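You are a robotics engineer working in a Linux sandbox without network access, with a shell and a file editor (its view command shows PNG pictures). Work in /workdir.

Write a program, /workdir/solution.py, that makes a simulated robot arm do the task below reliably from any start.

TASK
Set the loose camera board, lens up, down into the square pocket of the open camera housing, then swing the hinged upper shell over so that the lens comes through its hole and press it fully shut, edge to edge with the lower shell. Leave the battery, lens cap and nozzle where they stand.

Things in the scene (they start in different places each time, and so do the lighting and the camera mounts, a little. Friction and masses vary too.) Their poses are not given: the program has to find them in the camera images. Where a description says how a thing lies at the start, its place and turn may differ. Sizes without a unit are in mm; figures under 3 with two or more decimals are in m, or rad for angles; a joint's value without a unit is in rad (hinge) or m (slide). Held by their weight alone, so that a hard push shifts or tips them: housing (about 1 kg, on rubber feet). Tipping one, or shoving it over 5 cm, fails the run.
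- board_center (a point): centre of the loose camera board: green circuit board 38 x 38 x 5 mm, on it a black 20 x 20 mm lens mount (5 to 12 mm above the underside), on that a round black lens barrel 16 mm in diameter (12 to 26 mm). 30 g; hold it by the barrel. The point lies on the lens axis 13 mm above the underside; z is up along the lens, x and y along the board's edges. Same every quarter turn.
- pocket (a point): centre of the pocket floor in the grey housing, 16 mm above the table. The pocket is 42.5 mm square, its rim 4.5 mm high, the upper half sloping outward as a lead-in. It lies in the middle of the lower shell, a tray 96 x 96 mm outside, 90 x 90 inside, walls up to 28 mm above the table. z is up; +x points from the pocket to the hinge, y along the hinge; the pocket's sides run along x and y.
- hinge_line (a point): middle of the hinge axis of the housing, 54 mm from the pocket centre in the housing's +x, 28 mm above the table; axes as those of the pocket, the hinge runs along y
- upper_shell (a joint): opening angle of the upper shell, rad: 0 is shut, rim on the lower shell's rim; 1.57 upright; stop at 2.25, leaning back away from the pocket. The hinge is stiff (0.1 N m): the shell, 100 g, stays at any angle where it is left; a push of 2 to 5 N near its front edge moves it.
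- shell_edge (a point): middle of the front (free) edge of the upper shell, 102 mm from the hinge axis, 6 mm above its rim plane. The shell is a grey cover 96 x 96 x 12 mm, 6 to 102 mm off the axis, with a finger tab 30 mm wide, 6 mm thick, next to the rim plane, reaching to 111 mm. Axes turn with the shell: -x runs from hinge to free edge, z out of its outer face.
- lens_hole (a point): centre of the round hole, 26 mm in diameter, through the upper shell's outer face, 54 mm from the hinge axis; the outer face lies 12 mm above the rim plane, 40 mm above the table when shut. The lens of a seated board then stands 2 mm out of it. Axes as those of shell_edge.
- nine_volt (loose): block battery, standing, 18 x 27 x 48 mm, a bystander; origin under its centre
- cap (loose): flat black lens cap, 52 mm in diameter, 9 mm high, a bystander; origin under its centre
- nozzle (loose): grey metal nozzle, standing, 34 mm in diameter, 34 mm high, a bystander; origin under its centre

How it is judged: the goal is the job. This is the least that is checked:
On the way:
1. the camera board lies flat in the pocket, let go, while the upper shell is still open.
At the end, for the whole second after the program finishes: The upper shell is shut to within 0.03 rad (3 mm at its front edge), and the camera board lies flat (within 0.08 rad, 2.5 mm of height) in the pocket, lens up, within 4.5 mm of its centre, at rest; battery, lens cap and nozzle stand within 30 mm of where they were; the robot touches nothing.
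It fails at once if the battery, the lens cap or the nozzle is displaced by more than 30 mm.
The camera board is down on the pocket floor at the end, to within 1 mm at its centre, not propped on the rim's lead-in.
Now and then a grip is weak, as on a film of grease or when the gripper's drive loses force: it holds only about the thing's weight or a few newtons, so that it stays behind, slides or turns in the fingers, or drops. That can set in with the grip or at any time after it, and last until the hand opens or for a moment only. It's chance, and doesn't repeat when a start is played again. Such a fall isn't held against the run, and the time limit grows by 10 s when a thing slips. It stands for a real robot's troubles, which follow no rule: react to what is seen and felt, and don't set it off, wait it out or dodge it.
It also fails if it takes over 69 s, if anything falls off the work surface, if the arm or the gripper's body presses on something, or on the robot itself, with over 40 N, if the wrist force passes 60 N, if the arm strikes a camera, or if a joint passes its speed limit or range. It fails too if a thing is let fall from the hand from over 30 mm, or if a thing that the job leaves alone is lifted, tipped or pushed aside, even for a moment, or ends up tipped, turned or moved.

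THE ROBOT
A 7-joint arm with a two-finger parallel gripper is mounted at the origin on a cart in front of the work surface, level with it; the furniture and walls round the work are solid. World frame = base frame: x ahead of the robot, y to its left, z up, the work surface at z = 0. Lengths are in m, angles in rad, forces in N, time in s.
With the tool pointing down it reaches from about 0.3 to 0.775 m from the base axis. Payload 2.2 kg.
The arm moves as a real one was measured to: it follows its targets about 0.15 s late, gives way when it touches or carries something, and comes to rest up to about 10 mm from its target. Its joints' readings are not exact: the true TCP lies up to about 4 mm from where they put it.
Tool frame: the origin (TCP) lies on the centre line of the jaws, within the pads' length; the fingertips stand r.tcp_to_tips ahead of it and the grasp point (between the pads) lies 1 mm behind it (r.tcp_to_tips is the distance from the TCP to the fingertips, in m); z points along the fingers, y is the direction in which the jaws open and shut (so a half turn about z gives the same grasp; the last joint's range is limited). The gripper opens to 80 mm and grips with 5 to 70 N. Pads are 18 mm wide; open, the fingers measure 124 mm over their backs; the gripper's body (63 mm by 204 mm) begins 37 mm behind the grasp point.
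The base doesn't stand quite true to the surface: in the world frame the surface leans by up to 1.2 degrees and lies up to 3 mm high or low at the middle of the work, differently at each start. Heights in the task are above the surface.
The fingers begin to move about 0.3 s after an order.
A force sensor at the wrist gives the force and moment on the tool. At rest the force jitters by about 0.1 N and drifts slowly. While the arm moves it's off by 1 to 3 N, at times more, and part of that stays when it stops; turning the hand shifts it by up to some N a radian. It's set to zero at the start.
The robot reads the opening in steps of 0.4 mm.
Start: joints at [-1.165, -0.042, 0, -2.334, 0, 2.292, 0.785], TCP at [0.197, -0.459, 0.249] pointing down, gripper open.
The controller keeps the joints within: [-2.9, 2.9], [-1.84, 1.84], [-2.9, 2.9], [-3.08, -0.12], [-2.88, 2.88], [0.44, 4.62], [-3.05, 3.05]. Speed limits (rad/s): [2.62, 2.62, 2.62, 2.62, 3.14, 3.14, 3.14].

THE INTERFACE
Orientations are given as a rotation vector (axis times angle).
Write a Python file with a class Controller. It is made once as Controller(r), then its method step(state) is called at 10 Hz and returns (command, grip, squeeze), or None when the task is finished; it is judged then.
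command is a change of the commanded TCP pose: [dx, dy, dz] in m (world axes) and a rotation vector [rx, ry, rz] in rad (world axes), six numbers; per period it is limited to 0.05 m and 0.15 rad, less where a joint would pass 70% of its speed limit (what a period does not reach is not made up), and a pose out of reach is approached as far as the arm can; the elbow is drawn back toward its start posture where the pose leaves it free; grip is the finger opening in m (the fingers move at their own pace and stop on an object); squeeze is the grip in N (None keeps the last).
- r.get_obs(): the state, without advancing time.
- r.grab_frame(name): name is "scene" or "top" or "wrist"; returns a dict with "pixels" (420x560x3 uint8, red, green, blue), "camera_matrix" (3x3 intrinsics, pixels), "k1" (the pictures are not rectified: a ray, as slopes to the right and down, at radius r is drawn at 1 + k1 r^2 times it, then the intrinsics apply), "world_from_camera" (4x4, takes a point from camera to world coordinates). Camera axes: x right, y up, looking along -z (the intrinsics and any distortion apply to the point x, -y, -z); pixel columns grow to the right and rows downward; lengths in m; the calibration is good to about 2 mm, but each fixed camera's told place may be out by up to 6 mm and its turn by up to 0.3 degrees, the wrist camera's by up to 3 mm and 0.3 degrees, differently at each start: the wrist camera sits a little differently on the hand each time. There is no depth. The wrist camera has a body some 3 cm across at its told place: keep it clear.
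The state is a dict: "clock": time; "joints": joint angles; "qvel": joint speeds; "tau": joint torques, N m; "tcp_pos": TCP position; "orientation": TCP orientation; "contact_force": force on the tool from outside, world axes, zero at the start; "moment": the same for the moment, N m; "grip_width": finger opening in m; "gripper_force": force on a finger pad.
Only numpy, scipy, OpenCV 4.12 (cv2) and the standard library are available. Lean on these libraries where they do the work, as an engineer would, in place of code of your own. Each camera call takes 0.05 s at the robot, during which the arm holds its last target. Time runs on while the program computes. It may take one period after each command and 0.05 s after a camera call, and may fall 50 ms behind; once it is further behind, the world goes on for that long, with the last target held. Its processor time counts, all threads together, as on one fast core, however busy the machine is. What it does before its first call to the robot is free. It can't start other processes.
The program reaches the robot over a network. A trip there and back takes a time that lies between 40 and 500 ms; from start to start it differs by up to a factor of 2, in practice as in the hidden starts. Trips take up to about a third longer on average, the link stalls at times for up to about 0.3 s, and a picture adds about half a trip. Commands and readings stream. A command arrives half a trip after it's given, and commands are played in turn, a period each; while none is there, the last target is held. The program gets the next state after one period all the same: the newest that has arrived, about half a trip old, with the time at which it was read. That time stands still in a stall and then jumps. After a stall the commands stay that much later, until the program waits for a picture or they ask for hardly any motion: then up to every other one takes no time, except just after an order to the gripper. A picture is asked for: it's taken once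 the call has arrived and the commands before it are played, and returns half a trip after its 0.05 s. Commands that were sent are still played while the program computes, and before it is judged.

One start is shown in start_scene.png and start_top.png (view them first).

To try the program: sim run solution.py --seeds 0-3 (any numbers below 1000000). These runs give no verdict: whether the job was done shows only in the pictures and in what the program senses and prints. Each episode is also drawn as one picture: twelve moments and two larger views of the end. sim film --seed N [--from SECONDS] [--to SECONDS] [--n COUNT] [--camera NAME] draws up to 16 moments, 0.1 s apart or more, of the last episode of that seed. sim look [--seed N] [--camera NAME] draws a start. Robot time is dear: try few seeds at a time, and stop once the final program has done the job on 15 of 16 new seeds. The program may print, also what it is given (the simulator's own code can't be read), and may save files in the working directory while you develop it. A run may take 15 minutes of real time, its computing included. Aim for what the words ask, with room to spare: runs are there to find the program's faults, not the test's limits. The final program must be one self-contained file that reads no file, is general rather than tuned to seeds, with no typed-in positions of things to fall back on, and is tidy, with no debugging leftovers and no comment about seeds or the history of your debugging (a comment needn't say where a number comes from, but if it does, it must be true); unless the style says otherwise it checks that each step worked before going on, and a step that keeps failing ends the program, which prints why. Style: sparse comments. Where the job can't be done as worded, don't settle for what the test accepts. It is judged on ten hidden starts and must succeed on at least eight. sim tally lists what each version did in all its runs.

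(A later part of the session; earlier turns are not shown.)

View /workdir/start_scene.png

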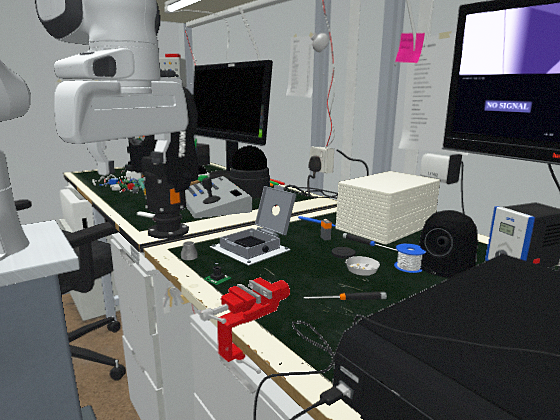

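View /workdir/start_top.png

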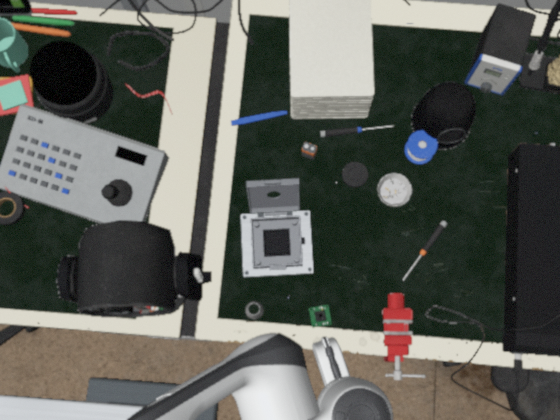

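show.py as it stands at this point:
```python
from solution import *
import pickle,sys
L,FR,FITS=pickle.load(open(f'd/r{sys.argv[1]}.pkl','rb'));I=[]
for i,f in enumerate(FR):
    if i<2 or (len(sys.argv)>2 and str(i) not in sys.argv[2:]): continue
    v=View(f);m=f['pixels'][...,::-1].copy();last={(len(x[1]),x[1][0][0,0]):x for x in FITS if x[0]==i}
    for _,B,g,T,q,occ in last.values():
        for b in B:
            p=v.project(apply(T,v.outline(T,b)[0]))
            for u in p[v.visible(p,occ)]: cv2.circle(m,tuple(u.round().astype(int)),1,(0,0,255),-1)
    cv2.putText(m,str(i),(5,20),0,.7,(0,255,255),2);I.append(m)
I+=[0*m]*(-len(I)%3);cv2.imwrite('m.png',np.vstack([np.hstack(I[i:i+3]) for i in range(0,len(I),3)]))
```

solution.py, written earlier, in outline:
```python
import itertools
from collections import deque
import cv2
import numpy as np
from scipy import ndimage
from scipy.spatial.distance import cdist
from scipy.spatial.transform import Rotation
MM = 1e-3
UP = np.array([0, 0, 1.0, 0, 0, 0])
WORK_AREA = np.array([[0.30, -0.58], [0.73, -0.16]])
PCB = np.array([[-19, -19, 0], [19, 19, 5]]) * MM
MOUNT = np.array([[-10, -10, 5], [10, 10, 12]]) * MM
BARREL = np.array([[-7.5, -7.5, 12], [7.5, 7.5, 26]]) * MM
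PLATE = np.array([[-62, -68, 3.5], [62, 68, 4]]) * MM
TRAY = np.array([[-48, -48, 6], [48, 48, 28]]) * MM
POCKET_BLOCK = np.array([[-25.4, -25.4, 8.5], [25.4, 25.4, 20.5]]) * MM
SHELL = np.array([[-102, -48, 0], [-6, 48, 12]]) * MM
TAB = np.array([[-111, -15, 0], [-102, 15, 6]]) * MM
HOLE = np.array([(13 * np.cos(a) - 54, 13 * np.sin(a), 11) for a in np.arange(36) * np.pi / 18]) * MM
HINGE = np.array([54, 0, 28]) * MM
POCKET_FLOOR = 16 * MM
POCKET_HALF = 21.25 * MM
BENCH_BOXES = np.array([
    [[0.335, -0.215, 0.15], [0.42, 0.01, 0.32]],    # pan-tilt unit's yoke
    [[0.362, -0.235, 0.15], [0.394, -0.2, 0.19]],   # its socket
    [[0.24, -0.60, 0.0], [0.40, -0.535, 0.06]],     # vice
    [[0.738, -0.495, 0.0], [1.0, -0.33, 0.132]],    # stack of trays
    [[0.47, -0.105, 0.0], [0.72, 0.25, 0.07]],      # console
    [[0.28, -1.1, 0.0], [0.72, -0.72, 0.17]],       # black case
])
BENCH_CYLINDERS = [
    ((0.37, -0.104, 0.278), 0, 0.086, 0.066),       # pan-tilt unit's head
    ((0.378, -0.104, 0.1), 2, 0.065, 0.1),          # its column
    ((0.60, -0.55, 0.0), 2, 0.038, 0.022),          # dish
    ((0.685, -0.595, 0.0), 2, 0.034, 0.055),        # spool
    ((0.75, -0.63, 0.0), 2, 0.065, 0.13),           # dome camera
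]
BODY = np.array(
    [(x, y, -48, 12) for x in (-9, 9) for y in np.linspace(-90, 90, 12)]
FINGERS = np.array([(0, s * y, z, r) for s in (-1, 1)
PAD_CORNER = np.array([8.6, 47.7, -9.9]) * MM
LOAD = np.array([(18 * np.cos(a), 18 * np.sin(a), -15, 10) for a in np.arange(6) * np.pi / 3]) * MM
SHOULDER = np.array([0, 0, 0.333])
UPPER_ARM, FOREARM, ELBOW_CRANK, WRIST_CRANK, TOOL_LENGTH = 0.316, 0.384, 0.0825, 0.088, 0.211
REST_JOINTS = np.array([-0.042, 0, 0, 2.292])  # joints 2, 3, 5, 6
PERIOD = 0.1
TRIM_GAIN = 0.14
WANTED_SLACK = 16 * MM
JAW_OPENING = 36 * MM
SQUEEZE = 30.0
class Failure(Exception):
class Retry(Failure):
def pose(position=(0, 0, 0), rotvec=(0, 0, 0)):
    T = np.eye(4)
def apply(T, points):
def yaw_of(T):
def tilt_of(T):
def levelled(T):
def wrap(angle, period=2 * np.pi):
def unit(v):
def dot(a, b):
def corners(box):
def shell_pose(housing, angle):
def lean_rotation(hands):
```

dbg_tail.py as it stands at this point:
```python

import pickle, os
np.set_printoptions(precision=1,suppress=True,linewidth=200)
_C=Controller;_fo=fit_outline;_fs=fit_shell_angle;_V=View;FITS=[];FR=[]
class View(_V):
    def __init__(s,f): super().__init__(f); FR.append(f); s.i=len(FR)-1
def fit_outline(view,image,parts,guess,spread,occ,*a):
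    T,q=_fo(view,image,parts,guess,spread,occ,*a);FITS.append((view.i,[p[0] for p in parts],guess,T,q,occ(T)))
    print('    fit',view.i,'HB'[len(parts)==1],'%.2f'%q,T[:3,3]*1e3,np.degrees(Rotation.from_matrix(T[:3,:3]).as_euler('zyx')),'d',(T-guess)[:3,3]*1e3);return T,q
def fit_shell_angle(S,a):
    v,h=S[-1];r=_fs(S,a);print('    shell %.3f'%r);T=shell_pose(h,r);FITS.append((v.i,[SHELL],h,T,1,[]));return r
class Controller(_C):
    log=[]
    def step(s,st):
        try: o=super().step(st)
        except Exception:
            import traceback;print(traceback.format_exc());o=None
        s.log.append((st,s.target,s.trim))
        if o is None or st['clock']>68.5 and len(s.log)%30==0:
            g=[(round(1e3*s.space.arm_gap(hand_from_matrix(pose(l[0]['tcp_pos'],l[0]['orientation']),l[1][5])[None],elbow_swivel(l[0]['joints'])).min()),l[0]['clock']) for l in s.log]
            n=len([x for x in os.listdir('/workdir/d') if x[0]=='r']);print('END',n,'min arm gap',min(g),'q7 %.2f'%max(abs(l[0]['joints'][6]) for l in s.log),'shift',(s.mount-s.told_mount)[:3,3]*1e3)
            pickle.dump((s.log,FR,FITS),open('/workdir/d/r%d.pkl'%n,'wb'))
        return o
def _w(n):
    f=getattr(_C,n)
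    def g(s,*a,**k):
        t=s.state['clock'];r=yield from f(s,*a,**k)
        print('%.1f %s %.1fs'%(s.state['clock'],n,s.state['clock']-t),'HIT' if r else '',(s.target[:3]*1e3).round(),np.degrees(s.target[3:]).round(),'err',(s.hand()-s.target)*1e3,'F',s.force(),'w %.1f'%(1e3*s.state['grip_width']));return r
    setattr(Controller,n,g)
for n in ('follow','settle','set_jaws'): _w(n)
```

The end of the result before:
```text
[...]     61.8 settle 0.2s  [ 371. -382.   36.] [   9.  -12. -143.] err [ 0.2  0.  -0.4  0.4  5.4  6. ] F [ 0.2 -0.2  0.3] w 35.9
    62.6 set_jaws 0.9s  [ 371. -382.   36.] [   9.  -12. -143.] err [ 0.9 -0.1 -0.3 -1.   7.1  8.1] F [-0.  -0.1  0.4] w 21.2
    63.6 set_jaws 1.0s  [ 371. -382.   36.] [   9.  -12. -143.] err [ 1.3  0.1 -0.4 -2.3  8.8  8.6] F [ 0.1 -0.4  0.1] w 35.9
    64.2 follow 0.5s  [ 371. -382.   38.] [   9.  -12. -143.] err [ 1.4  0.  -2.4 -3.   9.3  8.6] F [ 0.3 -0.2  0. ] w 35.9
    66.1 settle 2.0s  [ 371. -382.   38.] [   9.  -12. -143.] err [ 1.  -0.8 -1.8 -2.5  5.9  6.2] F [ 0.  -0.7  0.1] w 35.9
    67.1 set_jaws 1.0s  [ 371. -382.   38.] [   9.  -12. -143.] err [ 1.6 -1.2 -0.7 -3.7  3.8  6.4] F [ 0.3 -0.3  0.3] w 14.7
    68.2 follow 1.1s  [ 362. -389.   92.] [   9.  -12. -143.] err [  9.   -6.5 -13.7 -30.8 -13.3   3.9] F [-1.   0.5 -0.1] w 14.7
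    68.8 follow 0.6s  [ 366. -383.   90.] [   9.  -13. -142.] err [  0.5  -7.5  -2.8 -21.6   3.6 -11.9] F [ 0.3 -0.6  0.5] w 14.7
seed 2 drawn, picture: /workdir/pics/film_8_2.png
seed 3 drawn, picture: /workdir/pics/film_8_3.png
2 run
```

```bash
cd /workdir; ls d; sed -i "s/st\['clock'\]>68.5 and len(s.log)%30==0/any(s.log[-2][0]['clock']<t<=st['clock'] for t in (67,77) if len(s.log)>1)/" dbg_tail.py; sim film --seed 3 --from 16 --to 58 --n 16 --camera wrist; python3 show.py 1
```

View /workdir/m.png

```text
S.pkl
arm.npy
p0_0.pkl
p1.pkl
p2.pkl
p3.pkl
p4.pkl
r0.pkl
r1.pkl
starts.pkl
tops.pkl
picture: /workdir/pics/part_0_3.png
```

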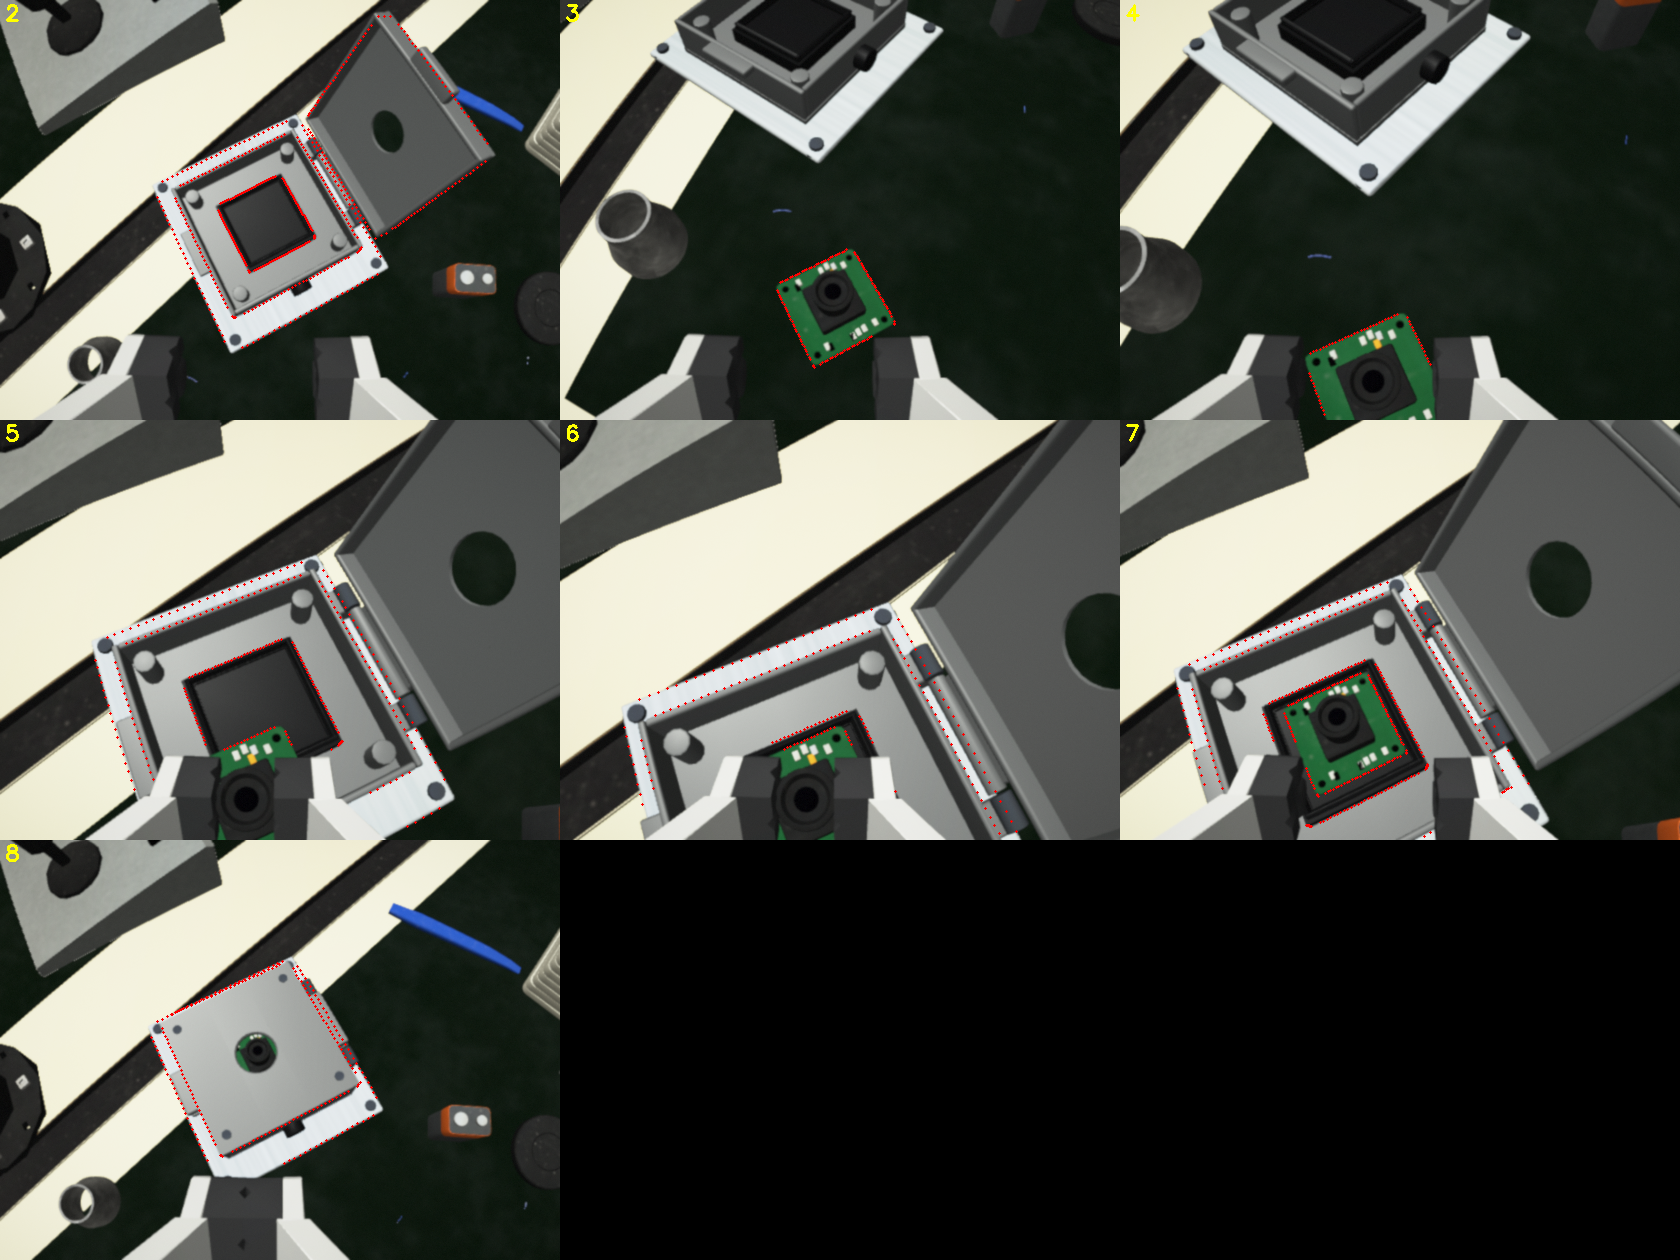

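View /workdir/pics/part_0_3.png

```bash
cd /workdir; python3 -c "
from solution import *
import pickle
L,F=pickle.load(open('d/p2.pkl','rb'));a=F[2]['wrist']['pixels'][205:345,180:330]
L,F=pickle.load(open('d/p1.pkl','rb'));b=F[7]['wrist']['pixels'][268:338,372:447]
L,FR,_=pickle.load(open('d/r1.pkl','rb'));c=FR[4]['pixels'][:210,150:375];d=FR[7]['pixels'][230:370,140:290]
I=[cv2.resize((255*(m[...,::-1]/255)**.6).astype('u1'),(750,700),interpolation=cv2.INTER_CUBIC) for m in(a,b,c,d)]
cv2.imwrite('m1.png',np.vstack([np.hstack(I[:2]),np.hstack(I[2:])]))"
```

View /workdir/m1.png

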